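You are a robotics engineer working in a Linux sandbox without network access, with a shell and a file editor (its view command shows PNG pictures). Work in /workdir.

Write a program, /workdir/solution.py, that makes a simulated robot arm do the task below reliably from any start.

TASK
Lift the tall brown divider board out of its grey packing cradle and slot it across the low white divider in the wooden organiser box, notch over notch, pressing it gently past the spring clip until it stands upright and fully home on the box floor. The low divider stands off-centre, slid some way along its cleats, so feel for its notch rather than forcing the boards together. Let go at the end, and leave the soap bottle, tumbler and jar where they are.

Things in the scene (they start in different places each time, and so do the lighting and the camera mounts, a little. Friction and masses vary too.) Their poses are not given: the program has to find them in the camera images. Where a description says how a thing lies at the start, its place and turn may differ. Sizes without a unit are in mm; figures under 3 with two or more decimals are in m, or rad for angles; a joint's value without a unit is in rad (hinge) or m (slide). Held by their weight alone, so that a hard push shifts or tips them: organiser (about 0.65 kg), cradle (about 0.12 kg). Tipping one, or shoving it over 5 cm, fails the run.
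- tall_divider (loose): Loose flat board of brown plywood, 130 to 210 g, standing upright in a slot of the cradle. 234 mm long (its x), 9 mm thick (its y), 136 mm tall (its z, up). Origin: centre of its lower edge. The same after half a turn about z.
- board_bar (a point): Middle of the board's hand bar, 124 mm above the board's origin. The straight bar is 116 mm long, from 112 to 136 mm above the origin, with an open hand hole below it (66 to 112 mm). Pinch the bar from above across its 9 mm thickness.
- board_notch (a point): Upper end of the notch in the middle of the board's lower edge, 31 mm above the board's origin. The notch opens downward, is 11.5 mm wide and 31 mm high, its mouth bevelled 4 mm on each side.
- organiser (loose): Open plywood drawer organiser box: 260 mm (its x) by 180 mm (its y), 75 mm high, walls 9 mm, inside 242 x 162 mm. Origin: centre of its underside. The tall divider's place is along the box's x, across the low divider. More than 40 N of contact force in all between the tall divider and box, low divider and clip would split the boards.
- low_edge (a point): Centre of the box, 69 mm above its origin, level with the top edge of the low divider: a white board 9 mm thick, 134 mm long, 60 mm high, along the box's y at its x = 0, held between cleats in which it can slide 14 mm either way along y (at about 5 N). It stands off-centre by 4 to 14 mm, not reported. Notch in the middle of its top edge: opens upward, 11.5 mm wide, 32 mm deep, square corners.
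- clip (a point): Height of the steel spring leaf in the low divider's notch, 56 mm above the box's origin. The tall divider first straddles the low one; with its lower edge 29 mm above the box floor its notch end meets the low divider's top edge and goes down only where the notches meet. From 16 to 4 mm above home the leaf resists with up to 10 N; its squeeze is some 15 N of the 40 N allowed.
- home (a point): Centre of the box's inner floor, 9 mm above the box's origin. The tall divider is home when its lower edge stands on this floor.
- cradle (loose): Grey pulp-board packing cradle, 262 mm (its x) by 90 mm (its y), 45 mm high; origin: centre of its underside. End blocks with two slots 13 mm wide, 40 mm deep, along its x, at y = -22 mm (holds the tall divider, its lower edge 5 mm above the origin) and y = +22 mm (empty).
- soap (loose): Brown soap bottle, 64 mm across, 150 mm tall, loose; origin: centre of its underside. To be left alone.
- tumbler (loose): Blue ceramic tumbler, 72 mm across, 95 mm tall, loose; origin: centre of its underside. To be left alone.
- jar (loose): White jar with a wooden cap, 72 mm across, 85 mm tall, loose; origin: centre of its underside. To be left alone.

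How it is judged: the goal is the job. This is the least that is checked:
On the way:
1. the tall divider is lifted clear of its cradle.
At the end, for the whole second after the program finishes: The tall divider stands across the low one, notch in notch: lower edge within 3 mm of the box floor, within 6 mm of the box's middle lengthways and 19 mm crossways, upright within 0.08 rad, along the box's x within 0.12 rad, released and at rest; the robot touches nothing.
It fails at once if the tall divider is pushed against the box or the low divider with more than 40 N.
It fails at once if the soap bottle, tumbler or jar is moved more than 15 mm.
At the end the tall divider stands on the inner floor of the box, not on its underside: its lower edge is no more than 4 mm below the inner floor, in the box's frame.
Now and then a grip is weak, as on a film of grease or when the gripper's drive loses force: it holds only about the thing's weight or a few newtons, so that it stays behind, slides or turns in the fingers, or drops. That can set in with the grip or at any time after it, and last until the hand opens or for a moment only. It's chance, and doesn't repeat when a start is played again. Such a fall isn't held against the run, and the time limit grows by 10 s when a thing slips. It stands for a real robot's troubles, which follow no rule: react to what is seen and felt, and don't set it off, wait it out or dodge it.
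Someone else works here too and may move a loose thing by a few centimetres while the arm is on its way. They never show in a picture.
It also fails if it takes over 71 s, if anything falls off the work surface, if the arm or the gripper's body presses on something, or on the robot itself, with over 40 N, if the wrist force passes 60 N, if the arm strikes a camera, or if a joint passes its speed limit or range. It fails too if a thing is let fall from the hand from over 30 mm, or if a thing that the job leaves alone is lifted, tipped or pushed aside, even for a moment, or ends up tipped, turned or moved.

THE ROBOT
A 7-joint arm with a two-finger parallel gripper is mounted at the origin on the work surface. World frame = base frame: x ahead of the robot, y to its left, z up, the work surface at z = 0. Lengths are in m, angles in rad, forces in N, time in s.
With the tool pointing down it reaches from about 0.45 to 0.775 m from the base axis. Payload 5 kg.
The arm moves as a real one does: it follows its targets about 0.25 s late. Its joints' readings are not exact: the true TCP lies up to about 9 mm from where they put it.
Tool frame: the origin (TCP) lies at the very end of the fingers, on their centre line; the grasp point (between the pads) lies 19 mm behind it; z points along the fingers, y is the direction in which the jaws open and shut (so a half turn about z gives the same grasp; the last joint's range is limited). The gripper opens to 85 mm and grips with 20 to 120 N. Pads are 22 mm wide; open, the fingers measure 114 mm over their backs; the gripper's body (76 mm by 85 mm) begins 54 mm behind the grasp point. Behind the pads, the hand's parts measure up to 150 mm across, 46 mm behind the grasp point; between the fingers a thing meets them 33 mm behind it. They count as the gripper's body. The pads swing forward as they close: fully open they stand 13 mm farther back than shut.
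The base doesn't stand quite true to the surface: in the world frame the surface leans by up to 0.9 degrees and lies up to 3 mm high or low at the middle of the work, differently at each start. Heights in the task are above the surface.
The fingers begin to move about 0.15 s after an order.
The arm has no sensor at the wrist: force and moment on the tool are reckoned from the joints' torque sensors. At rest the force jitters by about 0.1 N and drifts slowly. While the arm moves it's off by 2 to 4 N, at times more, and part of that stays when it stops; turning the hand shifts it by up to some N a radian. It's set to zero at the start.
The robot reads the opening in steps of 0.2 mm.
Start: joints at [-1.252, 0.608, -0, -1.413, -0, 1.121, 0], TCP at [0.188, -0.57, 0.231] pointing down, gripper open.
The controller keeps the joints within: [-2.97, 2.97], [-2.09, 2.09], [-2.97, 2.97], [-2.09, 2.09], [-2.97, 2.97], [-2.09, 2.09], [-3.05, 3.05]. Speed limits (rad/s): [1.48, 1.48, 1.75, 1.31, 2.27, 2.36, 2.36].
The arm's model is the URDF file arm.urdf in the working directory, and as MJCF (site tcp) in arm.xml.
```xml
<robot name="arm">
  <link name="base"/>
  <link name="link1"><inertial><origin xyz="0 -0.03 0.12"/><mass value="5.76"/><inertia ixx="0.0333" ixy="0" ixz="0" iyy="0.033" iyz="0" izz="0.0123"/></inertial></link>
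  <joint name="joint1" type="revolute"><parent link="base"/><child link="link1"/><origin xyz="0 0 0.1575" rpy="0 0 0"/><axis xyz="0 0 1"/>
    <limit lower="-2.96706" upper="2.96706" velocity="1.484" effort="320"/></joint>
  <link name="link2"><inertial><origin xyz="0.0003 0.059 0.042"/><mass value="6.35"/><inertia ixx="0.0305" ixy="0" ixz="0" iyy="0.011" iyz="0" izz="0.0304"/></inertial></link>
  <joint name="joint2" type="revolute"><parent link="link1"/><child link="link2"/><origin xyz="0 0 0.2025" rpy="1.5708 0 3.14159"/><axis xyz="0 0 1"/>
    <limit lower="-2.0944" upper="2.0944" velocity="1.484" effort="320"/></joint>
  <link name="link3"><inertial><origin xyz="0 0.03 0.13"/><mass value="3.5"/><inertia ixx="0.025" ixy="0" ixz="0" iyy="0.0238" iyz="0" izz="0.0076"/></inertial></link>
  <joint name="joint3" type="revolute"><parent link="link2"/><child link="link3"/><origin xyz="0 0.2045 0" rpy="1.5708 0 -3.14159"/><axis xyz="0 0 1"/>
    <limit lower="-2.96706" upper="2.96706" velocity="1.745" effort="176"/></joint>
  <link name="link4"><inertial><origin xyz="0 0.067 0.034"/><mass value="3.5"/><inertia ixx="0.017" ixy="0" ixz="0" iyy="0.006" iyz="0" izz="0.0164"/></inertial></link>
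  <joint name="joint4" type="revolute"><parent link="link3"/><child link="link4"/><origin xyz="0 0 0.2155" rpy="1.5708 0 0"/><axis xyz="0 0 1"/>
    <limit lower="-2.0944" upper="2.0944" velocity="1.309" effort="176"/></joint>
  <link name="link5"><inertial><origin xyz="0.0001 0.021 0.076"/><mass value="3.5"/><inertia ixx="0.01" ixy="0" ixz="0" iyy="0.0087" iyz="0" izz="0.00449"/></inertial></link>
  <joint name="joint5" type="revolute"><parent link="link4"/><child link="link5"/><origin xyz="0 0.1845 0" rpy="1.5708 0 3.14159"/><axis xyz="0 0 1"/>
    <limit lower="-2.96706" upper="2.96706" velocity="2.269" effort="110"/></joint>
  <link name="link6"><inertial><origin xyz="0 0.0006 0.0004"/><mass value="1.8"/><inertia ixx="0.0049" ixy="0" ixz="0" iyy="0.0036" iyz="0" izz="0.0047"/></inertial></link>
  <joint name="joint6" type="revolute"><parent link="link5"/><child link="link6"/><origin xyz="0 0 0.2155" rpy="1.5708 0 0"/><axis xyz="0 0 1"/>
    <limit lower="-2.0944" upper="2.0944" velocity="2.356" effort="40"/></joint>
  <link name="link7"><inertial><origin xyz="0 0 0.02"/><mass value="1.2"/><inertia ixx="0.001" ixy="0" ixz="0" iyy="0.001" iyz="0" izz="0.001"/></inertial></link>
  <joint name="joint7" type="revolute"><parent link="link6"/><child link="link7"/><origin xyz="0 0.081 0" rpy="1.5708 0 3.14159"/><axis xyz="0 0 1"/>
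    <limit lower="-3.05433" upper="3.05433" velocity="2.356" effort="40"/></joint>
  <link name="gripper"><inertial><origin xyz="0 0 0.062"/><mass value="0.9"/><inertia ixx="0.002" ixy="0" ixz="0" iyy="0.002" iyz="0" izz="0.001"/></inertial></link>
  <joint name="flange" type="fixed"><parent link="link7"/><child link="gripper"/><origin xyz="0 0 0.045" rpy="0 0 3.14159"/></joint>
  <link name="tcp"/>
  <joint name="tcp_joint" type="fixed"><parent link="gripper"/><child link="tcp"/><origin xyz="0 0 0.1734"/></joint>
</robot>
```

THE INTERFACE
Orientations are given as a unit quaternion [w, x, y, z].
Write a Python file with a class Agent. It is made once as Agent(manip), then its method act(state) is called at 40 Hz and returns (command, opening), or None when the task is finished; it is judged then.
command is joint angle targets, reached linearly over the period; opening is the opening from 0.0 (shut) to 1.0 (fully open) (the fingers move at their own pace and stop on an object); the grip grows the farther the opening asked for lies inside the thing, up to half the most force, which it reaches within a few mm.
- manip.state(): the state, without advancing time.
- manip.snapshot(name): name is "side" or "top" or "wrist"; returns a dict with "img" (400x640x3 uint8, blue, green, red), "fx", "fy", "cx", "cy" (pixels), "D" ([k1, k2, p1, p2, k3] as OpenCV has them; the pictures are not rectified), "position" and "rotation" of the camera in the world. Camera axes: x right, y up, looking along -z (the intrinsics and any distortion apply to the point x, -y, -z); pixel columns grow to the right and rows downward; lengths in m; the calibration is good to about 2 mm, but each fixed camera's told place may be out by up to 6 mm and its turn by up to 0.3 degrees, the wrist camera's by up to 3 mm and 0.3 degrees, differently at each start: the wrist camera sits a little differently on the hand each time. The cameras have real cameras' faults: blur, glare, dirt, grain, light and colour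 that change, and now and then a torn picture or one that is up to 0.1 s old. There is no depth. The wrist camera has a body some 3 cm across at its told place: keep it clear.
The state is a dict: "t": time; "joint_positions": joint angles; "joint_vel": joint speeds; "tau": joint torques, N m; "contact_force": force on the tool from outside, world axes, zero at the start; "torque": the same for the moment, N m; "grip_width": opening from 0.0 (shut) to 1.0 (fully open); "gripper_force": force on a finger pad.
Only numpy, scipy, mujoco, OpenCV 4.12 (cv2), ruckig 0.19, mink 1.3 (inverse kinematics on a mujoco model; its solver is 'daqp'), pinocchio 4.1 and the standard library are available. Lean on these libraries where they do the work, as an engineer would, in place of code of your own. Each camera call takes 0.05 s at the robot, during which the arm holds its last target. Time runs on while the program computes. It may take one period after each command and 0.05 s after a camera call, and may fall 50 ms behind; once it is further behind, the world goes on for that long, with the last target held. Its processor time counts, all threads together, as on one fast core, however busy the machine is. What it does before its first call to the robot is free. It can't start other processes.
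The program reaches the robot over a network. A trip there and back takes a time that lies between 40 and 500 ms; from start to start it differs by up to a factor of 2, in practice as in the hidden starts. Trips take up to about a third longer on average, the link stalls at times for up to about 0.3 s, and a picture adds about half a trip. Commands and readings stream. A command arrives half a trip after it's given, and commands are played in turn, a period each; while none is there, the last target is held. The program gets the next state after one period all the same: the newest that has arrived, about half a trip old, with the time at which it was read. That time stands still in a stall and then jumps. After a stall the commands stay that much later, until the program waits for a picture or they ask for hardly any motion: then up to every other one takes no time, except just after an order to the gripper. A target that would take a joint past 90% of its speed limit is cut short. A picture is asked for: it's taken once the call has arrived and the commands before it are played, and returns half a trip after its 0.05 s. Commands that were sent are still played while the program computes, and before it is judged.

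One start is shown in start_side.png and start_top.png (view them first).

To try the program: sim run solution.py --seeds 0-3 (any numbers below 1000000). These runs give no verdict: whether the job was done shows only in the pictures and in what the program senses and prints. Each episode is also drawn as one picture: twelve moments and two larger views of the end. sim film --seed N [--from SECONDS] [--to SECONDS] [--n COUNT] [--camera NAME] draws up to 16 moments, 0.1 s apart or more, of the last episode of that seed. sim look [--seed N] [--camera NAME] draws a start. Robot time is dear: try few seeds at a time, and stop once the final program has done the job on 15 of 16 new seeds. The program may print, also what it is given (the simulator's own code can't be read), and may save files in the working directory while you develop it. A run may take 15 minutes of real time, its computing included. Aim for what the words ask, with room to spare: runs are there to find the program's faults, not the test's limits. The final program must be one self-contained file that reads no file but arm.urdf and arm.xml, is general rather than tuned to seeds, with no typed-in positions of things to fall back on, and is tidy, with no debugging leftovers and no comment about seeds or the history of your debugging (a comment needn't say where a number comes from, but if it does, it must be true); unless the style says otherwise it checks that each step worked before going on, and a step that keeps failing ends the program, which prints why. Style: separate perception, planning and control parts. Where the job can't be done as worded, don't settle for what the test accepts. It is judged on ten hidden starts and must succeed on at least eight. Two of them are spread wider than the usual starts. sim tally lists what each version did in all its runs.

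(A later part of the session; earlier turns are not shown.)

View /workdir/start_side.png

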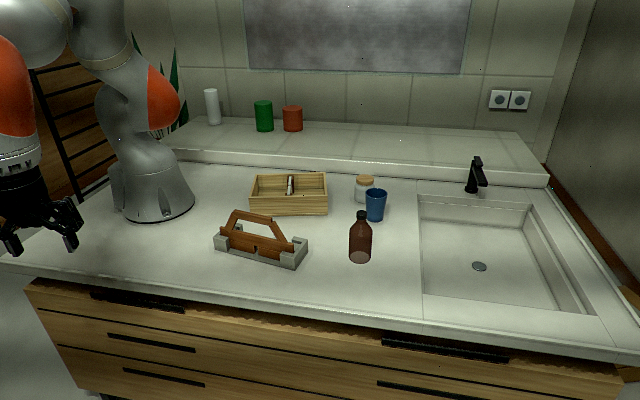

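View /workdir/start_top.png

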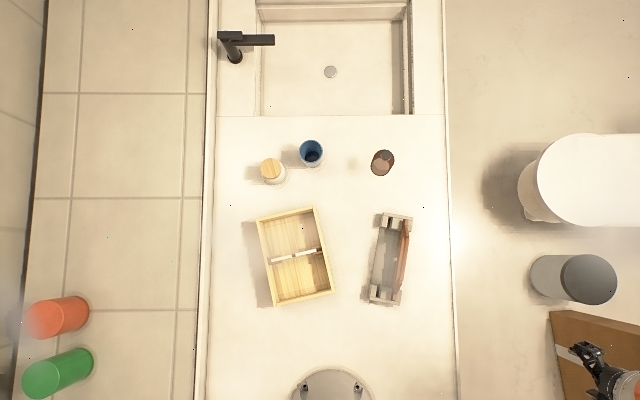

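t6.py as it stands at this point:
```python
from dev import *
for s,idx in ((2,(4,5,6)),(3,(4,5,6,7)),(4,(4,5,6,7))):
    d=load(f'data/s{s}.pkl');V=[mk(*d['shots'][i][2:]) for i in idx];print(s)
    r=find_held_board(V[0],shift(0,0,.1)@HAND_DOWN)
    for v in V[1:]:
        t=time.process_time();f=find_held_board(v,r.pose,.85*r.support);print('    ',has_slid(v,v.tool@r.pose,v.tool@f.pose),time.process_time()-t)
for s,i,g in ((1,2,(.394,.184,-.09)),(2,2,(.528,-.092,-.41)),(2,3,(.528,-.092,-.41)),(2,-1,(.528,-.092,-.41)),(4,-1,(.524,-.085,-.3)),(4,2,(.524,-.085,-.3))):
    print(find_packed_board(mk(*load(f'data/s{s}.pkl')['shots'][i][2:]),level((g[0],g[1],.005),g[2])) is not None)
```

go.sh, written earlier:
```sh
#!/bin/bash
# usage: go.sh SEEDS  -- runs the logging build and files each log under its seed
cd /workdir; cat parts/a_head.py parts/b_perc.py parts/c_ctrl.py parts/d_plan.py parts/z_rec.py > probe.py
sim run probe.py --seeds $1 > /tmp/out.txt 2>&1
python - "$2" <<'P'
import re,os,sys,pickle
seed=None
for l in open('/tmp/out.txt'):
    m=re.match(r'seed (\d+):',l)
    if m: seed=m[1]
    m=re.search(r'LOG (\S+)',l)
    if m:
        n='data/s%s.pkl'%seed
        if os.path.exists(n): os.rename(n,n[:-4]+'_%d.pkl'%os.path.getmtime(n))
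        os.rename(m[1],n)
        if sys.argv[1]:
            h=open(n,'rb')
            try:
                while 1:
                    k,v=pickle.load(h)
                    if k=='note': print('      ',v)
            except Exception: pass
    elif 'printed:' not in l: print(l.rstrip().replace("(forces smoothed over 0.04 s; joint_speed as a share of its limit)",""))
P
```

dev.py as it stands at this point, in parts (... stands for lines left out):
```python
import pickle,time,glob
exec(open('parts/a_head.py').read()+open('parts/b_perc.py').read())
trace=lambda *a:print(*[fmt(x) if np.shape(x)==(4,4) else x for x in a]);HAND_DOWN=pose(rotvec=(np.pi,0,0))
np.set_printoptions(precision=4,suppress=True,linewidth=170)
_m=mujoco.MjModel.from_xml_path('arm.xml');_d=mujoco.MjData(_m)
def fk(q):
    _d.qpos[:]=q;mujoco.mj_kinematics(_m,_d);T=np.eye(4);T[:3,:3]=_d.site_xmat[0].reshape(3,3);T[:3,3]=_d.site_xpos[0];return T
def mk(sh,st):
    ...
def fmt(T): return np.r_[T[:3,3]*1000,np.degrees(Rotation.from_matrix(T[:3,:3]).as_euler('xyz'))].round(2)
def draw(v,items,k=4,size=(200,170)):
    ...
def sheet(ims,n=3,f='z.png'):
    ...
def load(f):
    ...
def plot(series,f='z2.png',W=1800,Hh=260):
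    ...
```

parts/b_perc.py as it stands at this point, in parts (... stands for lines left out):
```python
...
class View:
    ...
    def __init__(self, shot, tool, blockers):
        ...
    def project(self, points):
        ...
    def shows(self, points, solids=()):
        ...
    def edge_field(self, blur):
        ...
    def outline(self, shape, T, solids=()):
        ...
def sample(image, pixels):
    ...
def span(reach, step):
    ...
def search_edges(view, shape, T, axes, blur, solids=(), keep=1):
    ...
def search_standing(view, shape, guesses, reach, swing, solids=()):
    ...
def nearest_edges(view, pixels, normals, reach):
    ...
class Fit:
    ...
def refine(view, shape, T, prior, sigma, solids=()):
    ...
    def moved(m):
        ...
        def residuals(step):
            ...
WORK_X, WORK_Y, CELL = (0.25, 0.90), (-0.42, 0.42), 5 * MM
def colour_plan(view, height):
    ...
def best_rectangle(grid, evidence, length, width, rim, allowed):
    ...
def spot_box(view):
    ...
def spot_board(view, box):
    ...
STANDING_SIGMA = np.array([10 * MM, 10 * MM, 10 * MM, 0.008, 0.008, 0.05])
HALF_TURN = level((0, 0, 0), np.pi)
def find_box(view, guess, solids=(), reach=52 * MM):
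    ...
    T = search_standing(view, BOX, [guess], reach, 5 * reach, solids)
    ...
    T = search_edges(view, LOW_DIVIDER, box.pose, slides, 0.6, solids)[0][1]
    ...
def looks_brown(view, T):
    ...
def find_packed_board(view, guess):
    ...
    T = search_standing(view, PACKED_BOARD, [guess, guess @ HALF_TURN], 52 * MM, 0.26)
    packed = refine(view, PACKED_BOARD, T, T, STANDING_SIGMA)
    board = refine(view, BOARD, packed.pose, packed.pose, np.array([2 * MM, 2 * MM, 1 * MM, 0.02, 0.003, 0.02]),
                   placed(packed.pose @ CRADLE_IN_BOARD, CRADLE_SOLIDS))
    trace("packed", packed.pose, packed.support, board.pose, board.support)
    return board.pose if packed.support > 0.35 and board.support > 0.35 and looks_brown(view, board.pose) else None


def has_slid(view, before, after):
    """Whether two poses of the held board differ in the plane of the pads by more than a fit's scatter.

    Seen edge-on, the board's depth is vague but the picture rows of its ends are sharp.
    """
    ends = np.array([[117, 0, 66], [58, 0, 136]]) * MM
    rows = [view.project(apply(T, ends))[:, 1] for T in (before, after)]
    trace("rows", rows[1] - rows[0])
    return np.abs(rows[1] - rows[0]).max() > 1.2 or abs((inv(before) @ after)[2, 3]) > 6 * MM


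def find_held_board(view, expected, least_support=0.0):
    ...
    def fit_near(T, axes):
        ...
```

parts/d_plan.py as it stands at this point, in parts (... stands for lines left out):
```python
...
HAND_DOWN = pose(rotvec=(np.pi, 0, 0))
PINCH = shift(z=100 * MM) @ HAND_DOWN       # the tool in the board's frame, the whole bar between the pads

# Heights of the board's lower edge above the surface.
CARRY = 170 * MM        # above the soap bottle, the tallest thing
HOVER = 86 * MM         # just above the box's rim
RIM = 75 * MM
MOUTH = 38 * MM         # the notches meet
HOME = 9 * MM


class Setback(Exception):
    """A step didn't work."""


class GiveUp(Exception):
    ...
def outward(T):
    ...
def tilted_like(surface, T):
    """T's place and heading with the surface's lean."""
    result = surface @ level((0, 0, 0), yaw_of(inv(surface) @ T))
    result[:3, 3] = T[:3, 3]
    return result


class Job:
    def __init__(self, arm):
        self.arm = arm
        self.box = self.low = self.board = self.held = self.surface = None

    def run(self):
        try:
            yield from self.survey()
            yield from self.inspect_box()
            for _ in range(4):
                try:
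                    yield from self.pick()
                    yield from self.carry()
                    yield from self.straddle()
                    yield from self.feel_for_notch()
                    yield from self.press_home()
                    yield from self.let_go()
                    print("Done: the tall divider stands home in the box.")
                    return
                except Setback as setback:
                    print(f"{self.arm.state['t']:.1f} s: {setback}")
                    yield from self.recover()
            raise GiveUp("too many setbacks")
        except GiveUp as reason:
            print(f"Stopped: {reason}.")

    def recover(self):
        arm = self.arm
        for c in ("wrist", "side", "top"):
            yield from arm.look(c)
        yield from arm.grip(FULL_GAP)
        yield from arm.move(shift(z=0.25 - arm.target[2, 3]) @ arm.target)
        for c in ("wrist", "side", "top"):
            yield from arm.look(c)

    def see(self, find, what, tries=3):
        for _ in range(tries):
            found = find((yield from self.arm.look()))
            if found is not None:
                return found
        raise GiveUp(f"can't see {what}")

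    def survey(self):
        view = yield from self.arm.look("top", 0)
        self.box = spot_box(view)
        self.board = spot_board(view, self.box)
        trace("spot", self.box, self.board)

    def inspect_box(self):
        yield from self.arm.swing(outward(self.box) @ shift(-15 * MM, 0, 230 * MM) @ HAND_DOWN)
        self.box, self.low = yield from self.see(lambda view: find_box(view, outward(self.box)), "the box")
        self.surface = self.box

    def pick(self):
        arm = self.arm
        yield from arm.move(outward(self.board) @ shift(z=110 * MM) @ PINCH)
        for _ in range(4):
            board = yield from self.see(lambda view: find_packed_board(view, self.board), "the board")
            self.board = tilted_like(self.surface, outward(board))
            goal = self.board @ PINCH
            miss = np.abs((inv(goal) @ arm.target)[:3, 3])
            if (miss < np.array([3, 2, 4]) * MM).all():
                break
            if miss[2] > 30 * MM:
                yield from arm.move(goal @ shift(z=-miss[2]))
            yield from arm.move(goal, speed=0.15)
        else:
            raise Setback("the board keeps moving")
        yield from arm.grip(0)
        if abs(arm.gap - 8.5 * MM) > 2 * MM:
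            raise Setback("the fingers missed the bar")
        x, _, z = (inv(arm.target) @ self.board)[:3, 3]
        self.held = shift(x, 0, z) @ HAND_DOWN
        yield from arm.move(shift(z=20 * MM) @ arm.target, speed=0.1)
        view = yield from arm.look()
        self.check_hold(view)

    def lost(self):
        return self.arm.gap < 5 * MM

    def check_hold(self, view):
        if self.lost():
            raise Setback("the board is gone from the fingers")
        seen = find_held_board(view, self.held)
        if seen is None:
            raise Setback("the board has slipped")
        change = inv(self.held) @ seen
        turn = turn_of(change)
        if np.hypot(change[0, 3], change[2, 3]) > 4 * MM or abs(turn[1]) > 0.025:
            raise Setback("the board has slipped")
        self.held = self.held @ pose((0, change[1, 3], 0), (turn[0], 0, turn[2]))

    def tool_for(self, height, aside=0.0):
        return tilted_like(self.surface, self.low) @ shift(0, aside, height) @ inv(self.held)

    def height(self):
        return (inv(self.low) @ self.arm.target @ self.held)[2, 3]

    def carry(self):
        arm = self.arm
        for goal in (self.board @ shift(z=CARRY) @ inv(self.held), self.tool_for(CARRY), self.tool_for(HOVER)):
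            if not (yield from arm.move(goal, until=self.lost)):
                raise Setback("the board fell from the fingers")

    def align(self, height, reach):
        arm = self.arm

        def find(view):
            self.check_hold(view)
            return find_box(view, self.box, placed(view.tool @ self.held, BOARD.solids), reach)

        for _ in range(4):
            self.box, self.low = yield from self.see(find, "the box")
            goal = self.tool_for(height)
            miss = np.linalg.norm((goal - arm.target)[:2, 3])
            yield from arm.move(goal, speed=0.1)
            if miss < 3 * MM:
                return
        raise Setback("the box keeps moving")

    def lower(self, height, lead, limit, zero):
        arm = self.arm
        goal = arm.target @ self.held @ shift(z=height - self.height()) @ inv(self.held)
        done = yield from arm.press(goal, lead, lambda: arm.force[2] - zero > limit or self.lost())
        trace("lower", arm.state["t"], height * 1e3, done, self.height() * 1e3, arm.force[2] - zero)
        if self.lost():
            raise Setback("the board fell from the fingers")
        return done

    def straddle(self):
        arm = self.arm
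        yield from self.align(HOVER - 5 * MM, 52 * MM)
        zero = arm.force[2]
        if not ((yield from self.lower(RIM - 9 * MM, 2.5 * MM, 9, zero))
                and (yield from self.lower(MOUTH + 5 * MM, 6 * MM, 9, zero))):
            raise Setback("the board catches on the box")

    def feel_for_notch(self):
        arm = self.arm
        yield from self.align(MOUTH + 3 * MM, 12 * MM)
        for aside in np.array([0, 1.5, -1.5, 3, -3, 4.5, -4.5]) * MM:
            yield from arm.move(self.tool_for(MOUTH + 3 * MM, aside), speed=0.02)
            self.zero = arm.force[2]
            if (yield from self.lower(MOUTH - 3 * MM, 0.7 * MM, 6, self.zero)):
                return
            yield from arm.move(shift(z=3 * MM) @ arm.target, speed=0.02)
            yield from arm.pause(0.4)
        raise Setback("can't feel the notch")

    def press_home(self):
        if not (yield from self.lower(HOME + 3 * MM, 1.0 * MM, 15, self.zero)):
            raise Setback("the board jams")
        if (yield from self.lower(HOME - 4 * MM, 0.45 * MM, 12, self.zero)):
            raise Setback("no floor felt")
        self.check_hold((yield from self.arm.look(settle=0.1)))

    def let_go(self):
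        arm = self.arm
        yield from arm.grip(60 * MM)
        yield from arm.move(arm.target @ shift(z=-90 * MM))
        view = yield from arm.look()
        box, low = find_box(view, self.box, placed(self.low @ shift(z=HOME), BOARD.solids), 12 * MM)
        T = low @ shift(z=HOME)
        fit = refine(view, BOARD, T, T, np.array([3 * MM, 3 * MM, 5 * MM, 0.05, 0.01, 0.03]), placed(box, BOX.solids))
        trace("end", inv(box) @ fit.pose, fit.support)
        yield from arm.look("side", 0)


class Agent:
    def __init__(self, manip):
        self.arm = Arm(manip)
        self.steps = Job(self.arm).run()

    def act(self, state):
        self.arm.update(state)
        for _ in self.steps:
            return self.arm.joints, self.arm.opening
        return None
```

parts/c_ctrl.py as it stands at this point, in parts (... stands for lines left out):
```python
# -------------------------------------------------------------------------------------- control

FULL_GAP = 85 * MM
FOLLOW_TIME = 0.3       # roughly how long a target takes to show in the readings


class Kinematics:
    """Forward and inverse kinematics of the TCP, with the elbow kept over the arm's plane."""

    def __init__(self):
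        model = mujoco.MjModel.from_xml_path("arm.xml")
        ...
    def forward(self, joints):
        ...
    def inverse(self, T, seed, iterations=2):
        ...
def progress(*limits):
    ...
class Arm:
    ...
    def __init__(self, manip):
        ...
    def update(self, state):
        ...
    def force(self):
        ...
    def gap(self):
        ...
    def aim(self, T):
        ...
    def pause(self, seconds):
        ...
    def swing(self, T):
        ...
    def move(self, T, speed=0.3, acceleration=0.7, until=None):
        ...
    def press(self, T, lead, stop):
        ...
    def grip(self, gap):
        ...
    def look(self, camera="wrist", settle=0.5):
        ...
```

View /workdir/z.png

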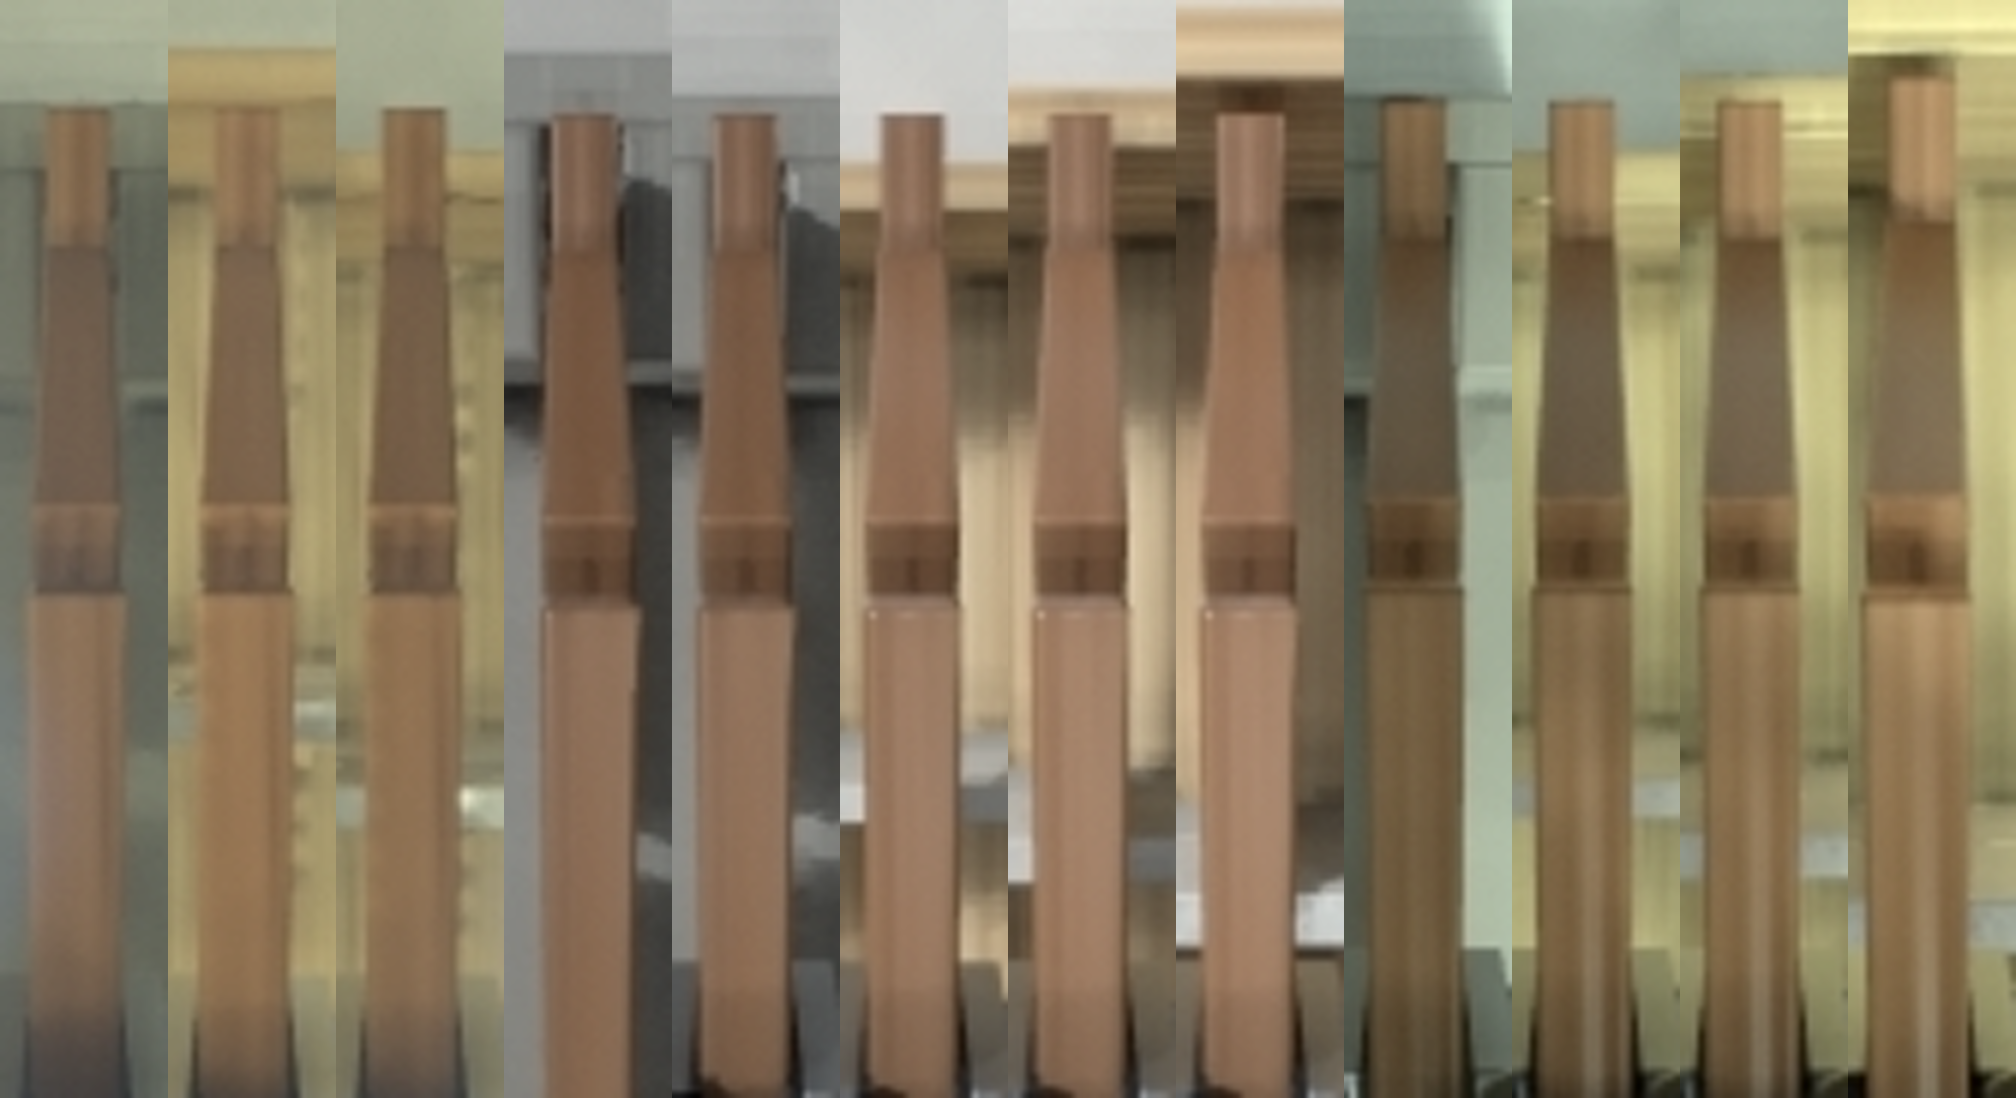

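```bash
cd /workdir; python - <<'E'
b=open('parts/b_perc.py').read()
i=b.index('def has_slid')
b=b[:i]+'''class Hold:
    """Follows the board's pose in the tool frame, by comparing pictures with those taken at the grasp.

    The wrist camera sees the held board edge-on: its sides show where it is crossways, and the steps in
    its top show how it has slid between the pads. The side camera shows how it has turned.
    """

    STEPS = np.array([[117, 0, 66], [103, 0, 66], [66, 0, 129.5], [58, 0, 136]]) * MM
    ROWS = np.arange(8, 232, 0.2)
    PATCH = 12

    def __init__(self, wrist, side, T):
        self.pose = T
        self._centre(wrist, 4 * MM)
        self.at_grasp, self.side, self.slide = self.pose, side, np.zeros(3)
        profile = self._profile(wrist)
        rows = wrist.project(apply(wrist.tool @ self.pose, self.STEPS))[:, 1]
        self.patches = [profile[i - self.PATCH:i + self.PATCH + 1] for i in np.searchsorted(self.ROWS, rows)]

    def _centre(self, view, reach):
        T = search_edges(view, BOARD, view.tool @ self.pose, [[0], span(reach, 0.25 * MM), [0], [0], [0], [0]], 0.6)
        fit = refine(view, BOARD, T[0][1], T[0][1], np.array([1e-6, 2 * MM, 1e-6, 0.003, 1e-6, 0.004]))
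        if fit.support > 0.4:
            self.pose = inv(view.tool) @ fit.pose
        trace("held", HAND_DOWN @ self.pose, fit.support)

    def _profile(self, view):
        """Edge strength across the board's centre line, row by row."""
        pixels = view.project(apply(view.tool @ self.pose, self.STEPS))
        columns = np.polyval(np.polyfit(pixels[:, 1], pixels[:, 0], 1), self.ROWS)[:, None] + span(2, 1)
        line = np.stack(np.broadcast_arrays(columns, self.ROWS[:, None]), axis=-1)
        slope = np.linalg.norm(sample(view.slopes[1], line).mean(axis=1), axis=1)
        return slope / (slope + 2 * view.faint)

    def _match(self, view, pitches):
        """The slide (x, z, pitch) since the grasp that fits best, and how much better than the present one."""
        windows = np.lib.stride_tricks.sliding_window_view(np.pad(self._profile(view), self.PATCH), 2 * self.PATCH + 1)
        windows = windows - windows.mean(axis=1, keepdims=True)
        x, z, pitch = np.meshgrid(span(14 * MM, 0.25 * MM), np.arange(-32, 16, 0.5) * MM, pitches, sparse=True)
        bar, score = view.tool @ self.at_grasp @ BAR, 0.0
        for (along, _, up), patch in zip(self.STEPS - BAR[:3, 3], self.patches):
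            patch = patch - patch.mean()
            likeness = windows @ patch / (np.linalg.norm(windows, axis=1) * np.linalg.norm(patch) + 0.03)
            u, w = np.broadcast_arrays(x + along * np.cos(pitch) + up * np.sin(pitch),
                                       z - along * np.sin(pitch) + up * np.cos(pitch))
            rows = view.project(u[..., None] * bar[:3, 0] + w[..., None] * bar[:3, 2] + bar[:3, 3])[..., 1]
            score = score + np.interp(rows, self.ROWS, likeness)
        dx, dz, _ = self.slide
        score = score - 15 * np.abs(x - dx) - 8 * np.abs(z - dz) - 8 * np.abs(pitch - np.mean(pitches))
        unmoved = np.broadcast_to((np.abs(x - dx) < 0.8 * MM) & (np.abs(z - dz) < 1.3 * MM), score.shape)
        best = np.unravel_index(score.argmax(), score.shape)
        slide = np.array([np.broadcast_to(a, score.shape)[best] for a in (x, z, pitch)])
        trace("slide", slide * [1e3, 1e3, 1], score.max(), score[unmoved].max())
        return slide, score.max() - score[unmoved].max()

    def _pitch(self, side):
        """The board's pitch against the hand as the side camera sees it, or None."""
        bar = side.tool @ self.at_grasp @ BAR
        rough = [search_edges(side, BOARD, bar @ pose(rotvec=(0, pitch, 0)) @ inv(BAR),
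                              [span(21 * MM, 3 * MM), [0], np.arange(-42, 28, 3) * MM, [0], [0], [0]], 0.8)[0]
                 for pitch in span(0.24, 0.03)]
        T = max(rough, key=lambda found: found[0])[1]
        fit = refine(side, BOARD, T, T, np.array([5 * MM, MM, 5 * MM, 0.005, 0.05, 0.005]))
        trace("side", inv(bar @ inv(BAR)) @ fit.pose, fit.support)
        return turn_of(inv(bar) @ fit.pose)[1] if fit.support > 0.35 else None

    def has_slid(self, wrist):
        slid = self._match(wrist, [self.slide[2]])[1] > 0.4
        if not slid:
            self._centre(wrist, 1 * MM)
        return slid

    def measure(self, wrist, side):
        """Find the board anew after it has moved in the fingers."""
        before, now = self._pitch(self.side), self._pitch(side)
        pitch = self.slide[2] if before is None or now is None else now - before
        self.slide = x, z, pitch = self._match(wrist, pitch + span(0.005, 0.005))[0]
        self.pose = self.at_grasp @ BAR @ pose((x, 0, z), (0, pitch, 0)) @ inv(BAR)
        self._centre(wrist, 1 * MM)


'''
open('parts/b_perc.py','w').write(b)
E
cat > t6.py <<'E'
from dev import *
for s,idx in (('q1',(4,5,6,8,9,10,11)),('s2',(4,5,6)),('s3',(4,5,6,7)),('s4',(4,5,6,7))):
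    d=load(f'data/{s}.pkl');V=[mk(*d['shots'][i][2:]) for i in idx];print(s)
    h=Hold(V[0],None,shift(0,0,.1)@HAND_DOWN)
    for v in V[1:]:
        t=time.process_time();print('    ',h.has_slid(v),time.process_time()-t)
    for c,_,sh,st in d['shots']:
        if c=='side' and st['grip_width']<.2:
            t=time.process_time();print(h._pitch(mk(sh,st)),time.process_time()-t)
            h.at_grasp=h.at_grasp@BAR@pose((0,0,.01),(0,.1,0))@inv(BAR);print(h._pitch(mk(sh,st)))
E
python t6.py
```

```text
q1
held [   0.      0.28 -100.      0.09   -0.      0.17] 0.8010031580924988
slide [ 0. -1.  0.] 3.522957251896199 3.522957251896199
held [   0.      0.03 -100.      0.08   -0.      0.17] 0.8357449173927307
     False 0.019247272000000093
slide [ 0.25 -1.    0.  ] 3.1298957460783683 3.1298957460783683
held [   0.     -0.11 -100.      0.12   -0.      0.25] 0.8476483225822449
     False 0.020563153999999972
slide [ 0.25 -1.    0.  ] 3.130900463230666 3.130900463230666
held [   0.      0.02 -100.      0.1    -0.      0.21] 0.8285220861434937
     False 0.02046791300000006
slide [0. 0. 0.] 3.211016875474481 3.211016875474481
held [   0.     -0.03 -100.      0.1    -0.      0.28] 0.8102740049362183
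     False 0.020559423999999993
slide [0. 0. 0.] 2.9714430645671714 2.9714430645671714
held [   0.      0.05 -100.      0.11   -0.      0.29] 0.7945561408996582
     False 0.020442963999999897
slide [0.  2.5 0. ] 3.1391536453437614 3.0004302502229185
held [   0.     -0.18 -100.     -0.05   -0.      0.03] 0.8223428130149841
     False 0.020935433999999864
side [ 4.66  0.95  5.28 -0.03 -0.12 -0.47] 0.7234021425247192
-0.0020810379928332995 0.09745608199999989
side [17.45  1.01 -3.66  0.03 -5.81 -0.47] 0.7235269546508789
-0.10145836353085753
s2
held [  -0.      0.58 -100.      0.     -0.      0.01] 0.7192222476005554
slide [0.  1.5 0. ] 3.43057254233158 3.406469099817517
held [   0.      0.28 -100.     -0.16   -0.     -0.27] 0.7892305254936218
     False 0.02134775500000008
slide [ 0.  -0.5  0. ] 3.5432198431603132 3.5432198431603132
held [  -0.      0.23 -100.     -0.19   -0.     -0.26] 0.7219244241714478
     False 0.021351194000000184
side [11.52  1.57  3.77 -0.03 -0.92 -0.05] 0.7664912343025208
-0.016124073492810594 0.08928458299999997
side [24.31  1.64 -4.54 -0.04 -6.65 -0.06] 0.7567881345748901
-0.11610583740568681
s3
held [   0.      0.87 -100.     -0.1    -0.     -0.16] 0.6642650961875916
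slide [ 0.25 -0.5   0.  ] 2.8730335702264846 2.8730335702264846
held [   0.      1.15 -100.      0.03   -0.     -0.03] 0.7096503973007202
     False 0.019985602999999852
slide [ 6.75 -7.    0.  ] 1.9173151161779323 1.8645665969926433
held [   0.      1.26 -100.      0.05    0.     -0.11] 0.7463751435279846
     False 0.0176102199999999
slide [ 0.  -2.5  0. ] 2.5297065862735484 2.4165934720311526
held [   0.      1.02 -100.     -0.02    0.     -0.11] 0.6779066920280457
     False 0.020287673999999978
s4
held [   0.      1.03 -100.      0.     -0.      0.16] 0.827933132648468
slide [ 0. -1.  0.] 2.7332713385624414 2.7332713385624414
held [  -0.      1.08 -100.      0.06   -0.      0.19] 0.859571099281311
     False 0.01858755099999998
slide [ 0. -1.  0.] 2.7481894409332703 2.7481894409332703
held [  -0.      1.09 -100.      0.05   -0.      0.18] 0.8393828868865967
     False 0.01787071100000004
slide [0.25 7.5  0.  ] 2.745591928187589 0.8912405039497768
     True 0.004483734999999989
side [ 0.64  0.34 15.94  0.18 -2.41 -0.02] 0.5731004476547241
-0.04211032540939948 0.09483562899999987
side [11.78  0.25  6.26  0.06 -7.84  0.15] 0.5765219926834106
-0.1367817251445082
```

```bash
cd /workdir; python - <<'E'
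b=open('parts/b_perc.py').read()
b=b.replace("PATCH = 12","PATCH = 16")
b=b.replace("that fits best, and how much better than the present one.","that fits best, its score, and the present slide's score.").replace("return slide, score.max() - score[unmoved].max()","return slide, score.max(), score[unmoved].max(initial=0)").replace("score[unmoved].max())","score[unmoved].max(initial=0))")
b=b.replace("        slid = self._match(wrist, [self.slide[2]])[1] > 0.4\n","        _, best, unmoved = self._match(wrist, [self.slide[2]])\n        slid = best > unmoved + 0.5 or unmoved < 1.0\n")
b=b.replace('''    def measure(self, wrist, side):
        """Find the board anew after it has moved in the fingers."""
        before, now = self._pitch(self.side), self._pitch(side)
''','''    def measure(self, wrist, side=None):
        """Find the board anew after it has moved in the fingers. Without `side` its pitch is kept."""
        before, now = (self._pitch(self.side), self._pitch(side)) if side else (None, None)
''')
open('parts/b_perc.py','w').write(b)
d=open('parts/d_plan.py').read()
i=d.index('class Job:');j=d.index('class Agent:')
d=d[:i]+'''class Job:
    def __init__(self, arm):
        self.arm = arm
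        self.box = self.low = self.board = self.surface = self.hold = None
        self.zero = 0.0             # the upward force reading with the board hanging free
        self.doubt = 3.5 * MM       # how far the board's height in the hand may be out
        self.slipping = False

    def run(self):
        try:
            yield from self.survey()
            yield from self.inspect_box()
            for _ in range(4):
                try:
                    yield from self.pick()
                    yield from self.carry()
                    yield from self.straddle()
                    yield from self.seat()
                    yield from self.let_go()
                    print("Done: the tall divider stands home in the box.")
                    return
                except Setback as setback:
                    self.say(setback)
                    yield from self.recover()
            raise GiveUp("too many setbacks")
        except GiveUp as reason:
            print(f"Stopped: {reason}.")

    def say(self, message):
        print(f"{self.arm.state['t']:.1f} s: {message}")

    def recover(self):
        arm = self.arm
        yield from arm.grip(FULL_GAP)
        yield from arm.move(shift(z=0.3 - arm.target[2, 3]) @ arm.target)
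        for c in ("wrist", "side", "top"):
            yield from arm.look(c)

    def see(self, find, what, tries=3):
        for _ in range(tries):
            found = find((yield from self.arm.look()))
            if found is not None:
                return found
        raise GiveUp(f"can't see {what}")

    def survey(self):
        view = yield from self.arm.look("top", 0)
        self.box = spot_box(view)
        self.board = spot_board(view, self.box)
        trace("spot", self.box, self.board)

    def inspect_box(self):
        yield from self.arm.swing(outward(self.box) @ shift(-15 * MM, 0, 230 * MM) @ HAND_DOWN)
        self.box, self.low = yield from self.see(lambda view: find_box(view, outward(self.box)), "the box")
        self.surface = self.box

    # Taking the board

    def pick(self):
        """Pinch the bar and raise the board a little; grip afresh if it doesn't follow properly."""
        arm = self.arm
        yield from arm.move(outward(self.board) @ shift(z=110 * MM) @ PINCH)
        for tries_left in (2, 1, 0):
            yield from self.reach_for_bar()
            yield from self.pinch()
            pinched = arm.target
            yield from arm.move(shift(z=20 * MM) @ pinched, speed=0.1)
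            view = yield from arm.look(settle=0.35)
            slid = self.lost() or self.hold.has_slid(view)
            if not slid and not (self.weak() and tries_left):
                return
            self.say("the grip is weak; setting the board back to grip it again")
            zero = arm.force[2]
            yield from arm.press(shift(z=2 * MM) @ pinched, 6 * MM, lambda: arm.force[2] - zero > 8 or self.lost())
            yield from arm.grip(FULL_GAP)
        raise GiveUp("the board keeps slipping from the fingers")

    def reach_for_bar(self):
        """Put the open fingers around the bar, looking again after every move."""
        arm = self.arm
        for _ in range(4):
            board = yield from self.see(lambda view: find_packed_board(view, self.board), "the board")
            self.board = tilted_like(self.surface, outward(board))
            goal = self.board @ PINCH
            miss = np.abs((inv(goal) @ arm.target)[:3, 3])
            if (miss < np.array([3, 2, 4]) * MM).all():
                return
            if miss[2] > 30 * MM:
                yield from arm.move(goal @ shift(z=-miss[2]))
            yield from arm.move(goal, speed=0.15)
        raise Setback("the board keeps moving")

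    def pinch(self):
        arm = self.arm
        yield from arm.grip(0)
        if abs(arm.gap - 8.5 * MM) > 2 * MM:
            raise Setback("the fingers missed the bar")
        x, _, z = (inv(arm.target) @ self.board)[:3, 3]
        wrist = yield from arm.look(settle=0)
        side = yield from arm.look("side", settle=0)
        self.hold = Hold(wrist, side, shift(x, 0, z) @ HAND_DOWN)
        self.slipping, self.doubt = False, 3.5 * MM

    def lost(self):
        return self.arm.gap < 5 * MM

    def weak(self):
        return self.arm.state["gripper_force"] < 0.87 * FULL_GRIP

    def check_hold(self, view):
        """See that the board is still in the fingers, and where."""
        if self.lost():
            raise Setback("the board fell from the fingers")
        if self.hold.has_slid(view):
            self.say("the board has slid in the fingers")
            side = (yield from self.arm.look("side", settle=0)) if self.height() > RIM - 10 * MM else None
            self.hold.measure(view, side)
            self.slipping, self.doubt = True, 6 * MM

    # Bringing it to the box

    def tool_for(self, height, aside=0.0):
        """The tool's pose for the board to stand over the notch, with its lower edge at `height`."""
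        return tilted_like(self.surface, self.low) @ shift(0, aside, height) @ inv(self.hold.pose)

    def height(self):
        return (inv(self.low) @ self.arm.target @ self.hold.pose)[2, 3]

    def carry(self):
        arm = self.arm
        for goal in (self.board @ shift(z=CARRY) @ inv(self.hold.pose), self.tool_for(CARRY), self.tool_for(HOVER)):
            if not (yield from arm.move(goal, until=self.lost)):
                raise Setback("the board fell from the fingers")

    def align(self, height, reach):
        """Bring the board over the notch at `height`, from a fresh look at both."""
        arm = self.arm
        for _ in range(5):
            view = yield from arm.look()
            yield from self.check_hold(view)
            found = find_box(view, self.box, placed(view.tool @ self.hold.pose, BOARD.solids), reach)
            if found is None:
                continue
            self.box, self.low = found
            if self.height() < height - 3 * MM:
                yield from arm.move(shift(z=height - self.height()) @ arm.target, speed=0.1)
            goal = self.tool_for(max(height, self.height()))
            miss = np.linalg.norm((goal - arm.target)[:2, 3])
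            yield from arm.move(goal, speed=0.1)
            if miss < 3 * MM:
                return
        raise GiveUp("can't line the board up with the box")

    def lower(self, height, lead, limit):
        """Lower the board to `height`. Returns False if it meets more than `limit` newtons first."""
        arm, held = self.arm, self.hold.pose
        if self.height() <= height:
            return True
        goal = arm.target @ held @ shift(z=height - self.height()) @ inv(held)
        arrived = yield from arm.press(goal, lead, lambda: arm.force[2] - self.zero > limit or self.lost())
        trace("lower", height * 1e3, arrived, self.height() * 1e3, arm.force[2] - self.zero, arm.state["gripper_force"])
        if self.lost():
            raise Setback("the board fell from the fingers")
        return arrived

    def straddle(self):
        """Lower the board between the box's end walls and over the low divider."""
        arm = self.arm
        for _ in range(3):
            yield from self.align(HOVER, 52 * MM)
            self.zero = arm.force[2]
            if ((yield from self.lower(RIM + self.doubt, 6 * MM, 8))
                    and (yield from self.lower(RIM - 9 * MM, 2.5 * MM, 8))
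                    and (yield from self.lower(MOUTH + self.doubt + 1.5 * MM, 6 * MM, 8))):
                return
            self.say("the board catches on the box; raising it")
            yield from arm.move(shift(z=HOVER - self.height()) @ arm.target, speed=0.1)
        raise GiveUp("the board won't go into the box")

    # Seating it

    def seat(self):
        """Find the notch and press the board home, gripping it afresh whenever it slips."""
        yield from self.align(MOUTH + self.doubt, 12 * MM)
        tries = iter(np.array([0, 1.5, -1.5, 3, -3, 4.5, -4.5]) * MM)
        for _ in range(5):
            if self.height() > MOUTH - self.doubt - 2 * MM:
                yield from self.feel_for_notch(tries)
            yield from self.lower(CLIP, 1.0 * MM, 12)
            yield from self.check_hold((yield from self.arm.look(settle=0.2)))
            if not (self.slipping or self.weak()):
                felt_floor = yield from self.press_home()
                yield from self.check_hold((yield from self.arm.look(settle=0.1)))
                if felt_floor and not self.slipping:
                    return
            yield from self.regrip()
        raise GiveUp("the board won't go home")

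    def feel_for_notch(self, tries):
        """Touch down lightly, a little to either side in turn, until the board goes on into the notch."""
        arm = self.arm
        for aside in tries:
            if self.height() < MOUTH + self.doubt - MM:
                yield from arm.move(shift(z=MOUTH + self.doubt - self.height()) @ arm.target, speed=0.03)
            yield from arm.move(self.tool_for(self.height(), aside), speed=0.03)
            yield from arm.pause(0.5 if aside else 0)
            self.zero = arm.force[2]
            if (yield from self.lower(MOUTH - self.doubt - 1 * MM, 0.7 * MM, 6)):
                return
            self.say("the board stands on the low divider's edge; trying beside")
        raise GiveUp("can't feel the notch")

    def press_home(self):
        """Press past the clip, then creep until the floor is felt where it should be."""
        if not (yield from self.lower(HOME + self.doubt, 0.9 * MM, 15)):
            return self.height() < HOME + self.doubt + 1 * MM
        limit = np.clip(self.arm.force[2] - self.zero + 4, 11, 15)
        return not (yield from self.lower(HOME - self.doubt, 0.5 * MM, limit))

    def regrip(self):
        """Open just enough to let go, so that the board can't topple, and pinch the bar again."""
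        arm = self.arm
        self.say("gripping the board afresh")
        yield from arm.grip(20 * MM)
        x, z, _ = self.hold.slide
        yield from arm.move(arm.target @ self.hold.at_grasp @ shift(x, 0, z) @ inv(self.hold.at_grasp), speed=0.05)
        yield from arm.pause(0.3)
        self.zero = arm.force[2] - BOARD_WEIGHT
        yield from arm.grip(0)
        if self.lost():
            raise Setback("the fingers missed the bar")
        self.hold.slide = self.hold.slide * [0, 0, 1]
        self.hold.measure((yield from arm.look(settle=0.1)))
        self.slipping = False

    def let_go(self):
        arm = self.arm
        yield from arm.grip(60 * MM)
        yield from arm.move(arm.target @ shift(z=-90 * MM))
        view = yield from arm.look()
        box, low = find_box(view, self.box, placed(self.low @ shift(z=HOME), BOARD.solids), 12 * MM)
        T = low @ shift(z=HOME)
        fit = refine(view, BOARD, T, T, np.array([3 * MM, 3 * MM, 5 * MM, 0.05, 0.01, 0.03]), placed(box, BOX.solids))
        trace("end", inv(box) @ fit.pose, fit.support)
        yield from arm.look("side", 0)


'''+d[j:]
d=d.replace("HOME = 9 * MM\n","CLIP = 24 * MM          # the board has just come down on the spring leaf\nHOME = 9 * MM\n\nBOARD_WEIGHT = 1.7\n")
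open('parts/d_plan.py','w').write(d)
c=open('parts/c_ctrl.py').read()
c=c.replace("FULL_GAP = 85 * MM\n","FULL_GAP = 85 * MM\nFULL_GRIP = 60.0        # newtons on a pad when the fingers are told to shut\n")
open('parts/c_ctrl.py','w').write(c)
E
./go.sh 1,2,5,6 v
```

```text
seed 1: ran (36.92 s, 1.24 s of it while the program computed)
  peaks : {'wrist_N': 15.41, 'joint_speed': 0.73}
       0.1 spot [500.0 -55.0 0.0 0.0 0.0 25.0] [395.0 195.0 5.0 0.0 0.0 -5.0]
       2.6 box [490.6 -65.8 -1.3 0.4 1.1 22.6] 0.87 [-0.2 12.1 0.0 -0.0 0.0 0.0] 0.82
       4.9 packed [393.9 183.7 7.0 -0.4 0.4 -5.2] 0.64 [393.6 183.3 7.6 -1.2 0.5 -5.6] 0.53
       4.9 red 12.96
       7.3 packed [393.0 183.0 8.6 -0.3 1.5 -5.2] 0.62 [392.2 182.6 6.2 -0.5 1.7 -5.1] 0.72
       7.3 red 12.40
       8.6 held [-1.2 3.4 -101.4 0.0 0.0 -0.1] 0.77
       9.6 slide [0. 0. 0.] 3.30 3.30
       9.6 held [-1.2 3.3 -101.4 0.0 0.0 -0.2] 0.73
       13.5 slide [0. 0. 0.] 2.42 2.42
       13.5 held [-1.2 3.3 -101.4 0.0 0.0 -0.1] 0.84
       13.5 box [491.0 -65.9 -1.2 0.3 1.2 22.6] 0.84 [-0.4 11.7 0.1 0.0 0.0 0.0] 0.79
       14.2 lower 78.50 True 78.50 0.05 58.31
       16.1 lower 66.00 True 66.00 -0.99 58.31
       17.3 lower 43.00 True 43.00 0.13 58.31
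       17.9 slide [0.  0.5 0. ] 2.52 2.52
       17.9 held [-1.2 3.2 -101.4 -0.0 0.0 -0.1] 0.84
       17.9 box [490.8 -66.1 -0.8 0.5 1.2 22.5] 0.83 [-0.2 12.1 0.0 0.0 0.0 0.0] 0.73
       22.2 lower 33.50 True 33.50 -0.30 58.31
       25.2 lower 24.00 True 24.00 1.03 58.59
       25.5 slide [-3.5 13.   0. ] 2.59 2.53
       25.5 held [-1.2 3.2 -101.4 -0.0 0.0 -0.1] 0.76
       30.1 lower 12.50 True 12.50 2.45 59.03
       33.0 lower 5.50 False 9.64 11.61 60.62
       33.2 slide [ 0.5 11.   0. ] 2.62 2.45
       33.2 held [-1.2 3.2 -101.4 -0.0 -0.0 -0.2] 0.82
       35.4 box [490.2 -65.1 -1.0 0.5 1.3 22.6] 0.91 [0.1 11.7 -0.0 -0.0 0.0 -0.0] 0.77
       35.4 end [-1.2 10.4 7.3 -0.4 0.3 0.0] 0.82
    Done: the tall divider stands home in the box.
seed 2: ran (40.68 s, 1.39 s of it while the program computed)
  peaks : {'wrist_N': 18.42, 'joint_speed': 0.74}; upsets: ['organiser was moved 19 mm at 14.1 s']
       0.2 spot [450.0 160.0 0.0 0.0 0.0 -20.0] [535.0 -85.0 5.0 0.0 0.0 -25.0]
       3.3 box [439.4 151.3 -2.9 0.2 0.3 -21.7] 0.78 [-0.2 10.8 0.0 -0.0 0.0 -0.0] 0.85
       5.6 packed [528.0 -91.7 2.1 -0.1 0.4 -23.6] 0.61 [528.3 -91.8 1.0 -0.0 0.4 -23.5] 0.78
       5.6 red 14.55
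       8.0 packed [527.4 -91.5 3.2 0.3 0.9 -23.6] 0.73 [527.5 -91.7 2.1 0.2 0.7 -23.5] 0.89
       8.0 red 15.42
       9.5 held [-0.8 0.4 -98.8 -0.1 -0.0 -0.1] 0.78
       10.5 slide [0. 0. 0.] 3.70 3.70
       10.5 held [-0.8 0.3 -98.8 -0.1 -0.0 -0.1] 0.72
       14.6 slide [0.  0.5 0. ] 3.59 3.59
       14.6 held [-0.8 0.0 -98.8 -0.2 -0.0 -0.2] 0.79
       14.6 box [456.0 142.3 -2.2 0.3 0.6 -21.7] 0.81 [-0.1 10.8 -0.0 -0.0 0.0 -0.0] 0.90
       15.9 slide [-0.25  0.    0.  ] 3.68 3.68
       15.9 held [-0.8 -0.1 -98.8 -0.3 -0.0 -0.2] 0.84
       15.9 box [456.0 142.7 -2.0 0.9 0.5 -21.7] 0.78 [-0.0 10.5 0.0 -0.0 0.0 -0.0] 0.82
       16.7 lower 78.50 True 78.50 0.14 58.31
       18.7 lower 66.00 True 66.00 0.50 58.31
       20.3 lower 43.00 True 43.00 -1.45 58.31
       21.0 slide [0.  1.5 0. ] 3.45 3.45
       21.0 held [-0.8 -0.3 -98.8 -0.4 -0.0 -0.1] 0.80
       21.0 box [456.2 142.4 -2.2 0.5 0.6 -21.7] 0.83 [-0.2 10.5 0.1 -0.0 -0.0 -0.0] 0.77
       26.0 lower 33.50 True 33.50 2.04 58.32
       29.4 lower 24.00 True 24.00 2.98 58.46
       29.8 slide [0.25 0.5  0.  ] 2.95 2.95
       29.8 held [-0.8 -0.4 -98.8 -0.4 -0.0 -0.1] 0.77
       34.8 lower 12.50 True 12.50 4.31 58.87
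       36.5 lower 5.50 False 10.71 11.44 60.25
       36.8 slide [  4.  -13.5   0. ] 2.88 2.85
       36.8 held [-0.8 -0.6 -98.8 -0.5 -0.0 -0.2] 0.81
       39.1 box [456.9 143.5 -2.6 0.3 0.2 -21.7] 0.85 [-0.2 10.7 0.0 -0.0 0.0 -0.0] 0.90
       39.1 end [-1.6 8.6 12.8 -0.5 0.8 -0.1] 0.77
    Done: the tall divider stands home in the box.
seed 5: ran (35.28 s, 1.22 s of it while the program computed)
  peaks : {'wrist_N': 21.31, 'joint_speed': 0.68}
       0.1 spot [375.0 -205.0 0.0 0.0 0.0 -10.0] [390.0 155.0 5.0 0.0 0.0 -25.0]
       2.3 box [370.2 -208.7 -7.6 0.6 0.5 -11.8] 0.92 [-0.1 13.5 0.0 0.0 0.0 0.0] 0.88
       4.8 packed [392.5 146.8 5.1 0.3 0.5 -24.2] 0.68 [392.7 146.3 5.5 0.1 0.5 -24.3] 0.73
       4.8 red 12.95
       7.2 packed [391.2 147.0 6.1 0.4 1.7 -24.1] 0.69 [391.5 147.6 5.0 0.6 1.7 -24.2] 0.78
       7.2 red 9.42
       8.5 held [-1.6 0.4 -100.5 -0.1 -0.0 -0.1] 0.74
       9.6 slide [ 0.  -0.5  0. ] 3.75 3.75
       9.6 held [-1.6 0.2 -100.5 -0.1 -0.0 -0.3] 0.72
       13.8 slide [-0.25  0.5   0.  ] 3.47 3.47
       13.8 held [-1.6 0.1 -100.5 -0.1 -0.0 -0.2] 0.79
       13.8 box [370.3 -209.7 -7.8 -0.1 0.6 -11.8] 0.86 [-0.7 13.3 0.0 0.0 0.0 0.0] 0.84
       14.6 lower 78.50 True 78.50 -0.17 58.33
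       16.6 lower 66.00 True 66.00 1.01 58.33
       18.0 lower 43.00 True 43.00 -0.30 58.35
       18.6 slide [-0.25  0.5   0.  ] 3.41 3.41
       18.6 held [-1.6 0.1 -100.5 -0.1 -0.0 -0.2] 0.77
       18.6 box [369.6 -209.4 -6.7 0.2 1.0 -12.1] 0.85 [-0.1 13.3 0.1 0.0 -0.1 0.1] 0.79
       22.6 lower 33.50 True 33.50 1.93 58.43
       25.5 lower 24.00 True 24.00 1.79 58.63
       25.9 slide [-0.25  0.5   0.  ] 3.52 3.52
       25.9 held [-1.6 -0.1 -100.5 -0.2 -0.0 -0.2] 0.64
       30.1 lower 12.50 True 12.50 5.58 59.11
       31.4 lower 5.50 False 11.26 12.39 60.23
       31.6 slide [-0.25  0.5   0.  ] 3.53 3.53
       31.6 held [-1.6 -0.2 -100.4 -0.3 -0.0 -0.2] 0.62
       33.8 box [370.6 -208.5 -7.8 0.7 0.5 -11.9] 0.92 [-0.3 11.9 -0.0 0.0 -0.0 0.0] 0.87
       33.8 end [0.8 12.2 9.7 -0.2 0.1 -0.2] 0.73
    Done: the tall divider stands home in the box.
seed 6: ran (44.18 s, 1.28 s of it while the program computed)
  peaks : {'wrist_N': 26.11, 'joint_speed': 0.74}
       0.1 spot [485.0 160.0 0.0 0.0 0.0 -5.0] [490.0 -200.0 5.0 0.0 0.0 -10.0]
       3.1 box [480.1 157.7 3.6 -0.1 0.8 -6.9] 0.89 [-0.1 13.5 -0.0 -0.0 0.0 0.0] 0.79
       5.8 packed [485.9 -199.6 9.4 0.2 0.5 -9.3] 0.69 [485.2 -200.7 9.2 -0.3 0.6 -9.5] 0.72
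       5.8 red 8.06
       8.1 packed [486.1 -200.2 8.7 0.2 1.0 -9.3] 0.71 [484.6 -200.0 8.6 0.2 0.9 -9.3] 0.75
       8.1 red 9.83
       9.6 held [-0.7 0.4 -100.6 0.1 -0.0 0.2] 0.81
       10.8 slide [ 0.  -1.5  0. ] 2.68 2.64
       10.8 held [-0.7 0.4 -100.6 0.1 -0.0 0.1] 0.81
       15.2 slide [0. 0. 0.] 2.96 2.96
       15.2 held [-0.7 0.4 -100.6 0.1 -0.0 0.2] 0.84
       15.2 box [480.3 157.7 3.7 0.1 1.1 -7.0] 0.89 [-0.0 13.1 -0.1 -0.0 0.0 -0.0] 0.86
       15.9 lower 78.50 True 78.50 -0.58 63.06
       17.9 lower 66.00 True 66.00 -2.13 63.06
       19.4 lower 43.00 True 43.00 -1.09 63.06
       20.0 slide [ 0. -5.  0.] 2.53 1.12
       20.0 slide [ 0. -5.  0.] 2.53 1.87
       20.0 held [-0.7 0.3 -105.6 0.1 -0.0 0.2] 0.72
       20.0 box [480.7 157.3 3.8 -0.0 1.1 -7.0] 0.88 [-0.4 13.5 0.0 -0.0 -0.0 -0.0] 0.82
       27.1 lower 31.00 True 31.00 1.76 63.06
       29.5 lower 24.00 True 24.00 1.69 63.40
       29.9 slide [ 0. -5.  0.] 2.18 2.18
       29.9 held [-0.7 0.3 -105.6 0.1 -0.0 0.1] 0.64
       31.8 slide [0.  4.5 0. ] 1.88 1.70
       31.8 held [-0.7 0.6 -96.1 0.0 -0.0 0.0] 0.45
       33.4 lower 24.00 True 24.00 4.76 61.42
       33.8 slide [0. 8. 0.] 2.31 1.86
       33.8 held [-0.7 0.5 -96.1 -0.0 0.0 -0.0] 0.48
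       37.2 lower 15.00 False 17.32 15.27 63.65
       37.5 slide [-0.25 -3.    0.  ] 2.41 0.72
       37.5 slide [-0.25 -1.5   0.01] 2.43 1.07
       37.5 held [-1.6 0.2 -102.1 -0.0 0.3 -0.0] 0.65
       39.2 slide [0.   1.   0.01] 2.69 2.69
       39.2 held [-1.3 0.4 -99.6 0.0 0.3 0.1] 0.64
       39.6 slide [0.   0.   0.01] 2.90 2.90
       39.6 held [-1.3 0.4 -99.6 0.0 0.3 0.1] 0.60
       40.0 lower 3.00 False 12.33 11.12 59.60
       40.3 slide [0.   1.   0.01] 2.68 2.68
       40.3 held [-1.3 0.4 -99.6 0.0 0.3 0.1] 0.64
       42.5 box [480.6 158.6 3.8 0.0 1.1 -7.0] 0.91 [-0.7 13.2 0.1 -0.0 -0.0 0.0] 0.82
       42.5 end [-1.5 12.2 8.5 -0.3 -0.0 0.1] 0.82
    20.0 s: the board has slid in the fingers
    29.9 s: gripping the board afresh
    37.5 s: the board has slid in the fingers
    37.5 s: gripping the board afresh
    Done: the tall divider stands home in the box.
seed 1 drawn, picture: /workdir/pics/film_12_1.png
seed 2 drawn, picture: /workdir/pics/film_12_2.png
seed 5 drawn, picture: /workdir/pics/film_12_5.png
seed 6 drawn, picture: /workdir/pics/film_12_6.png
4 run
```

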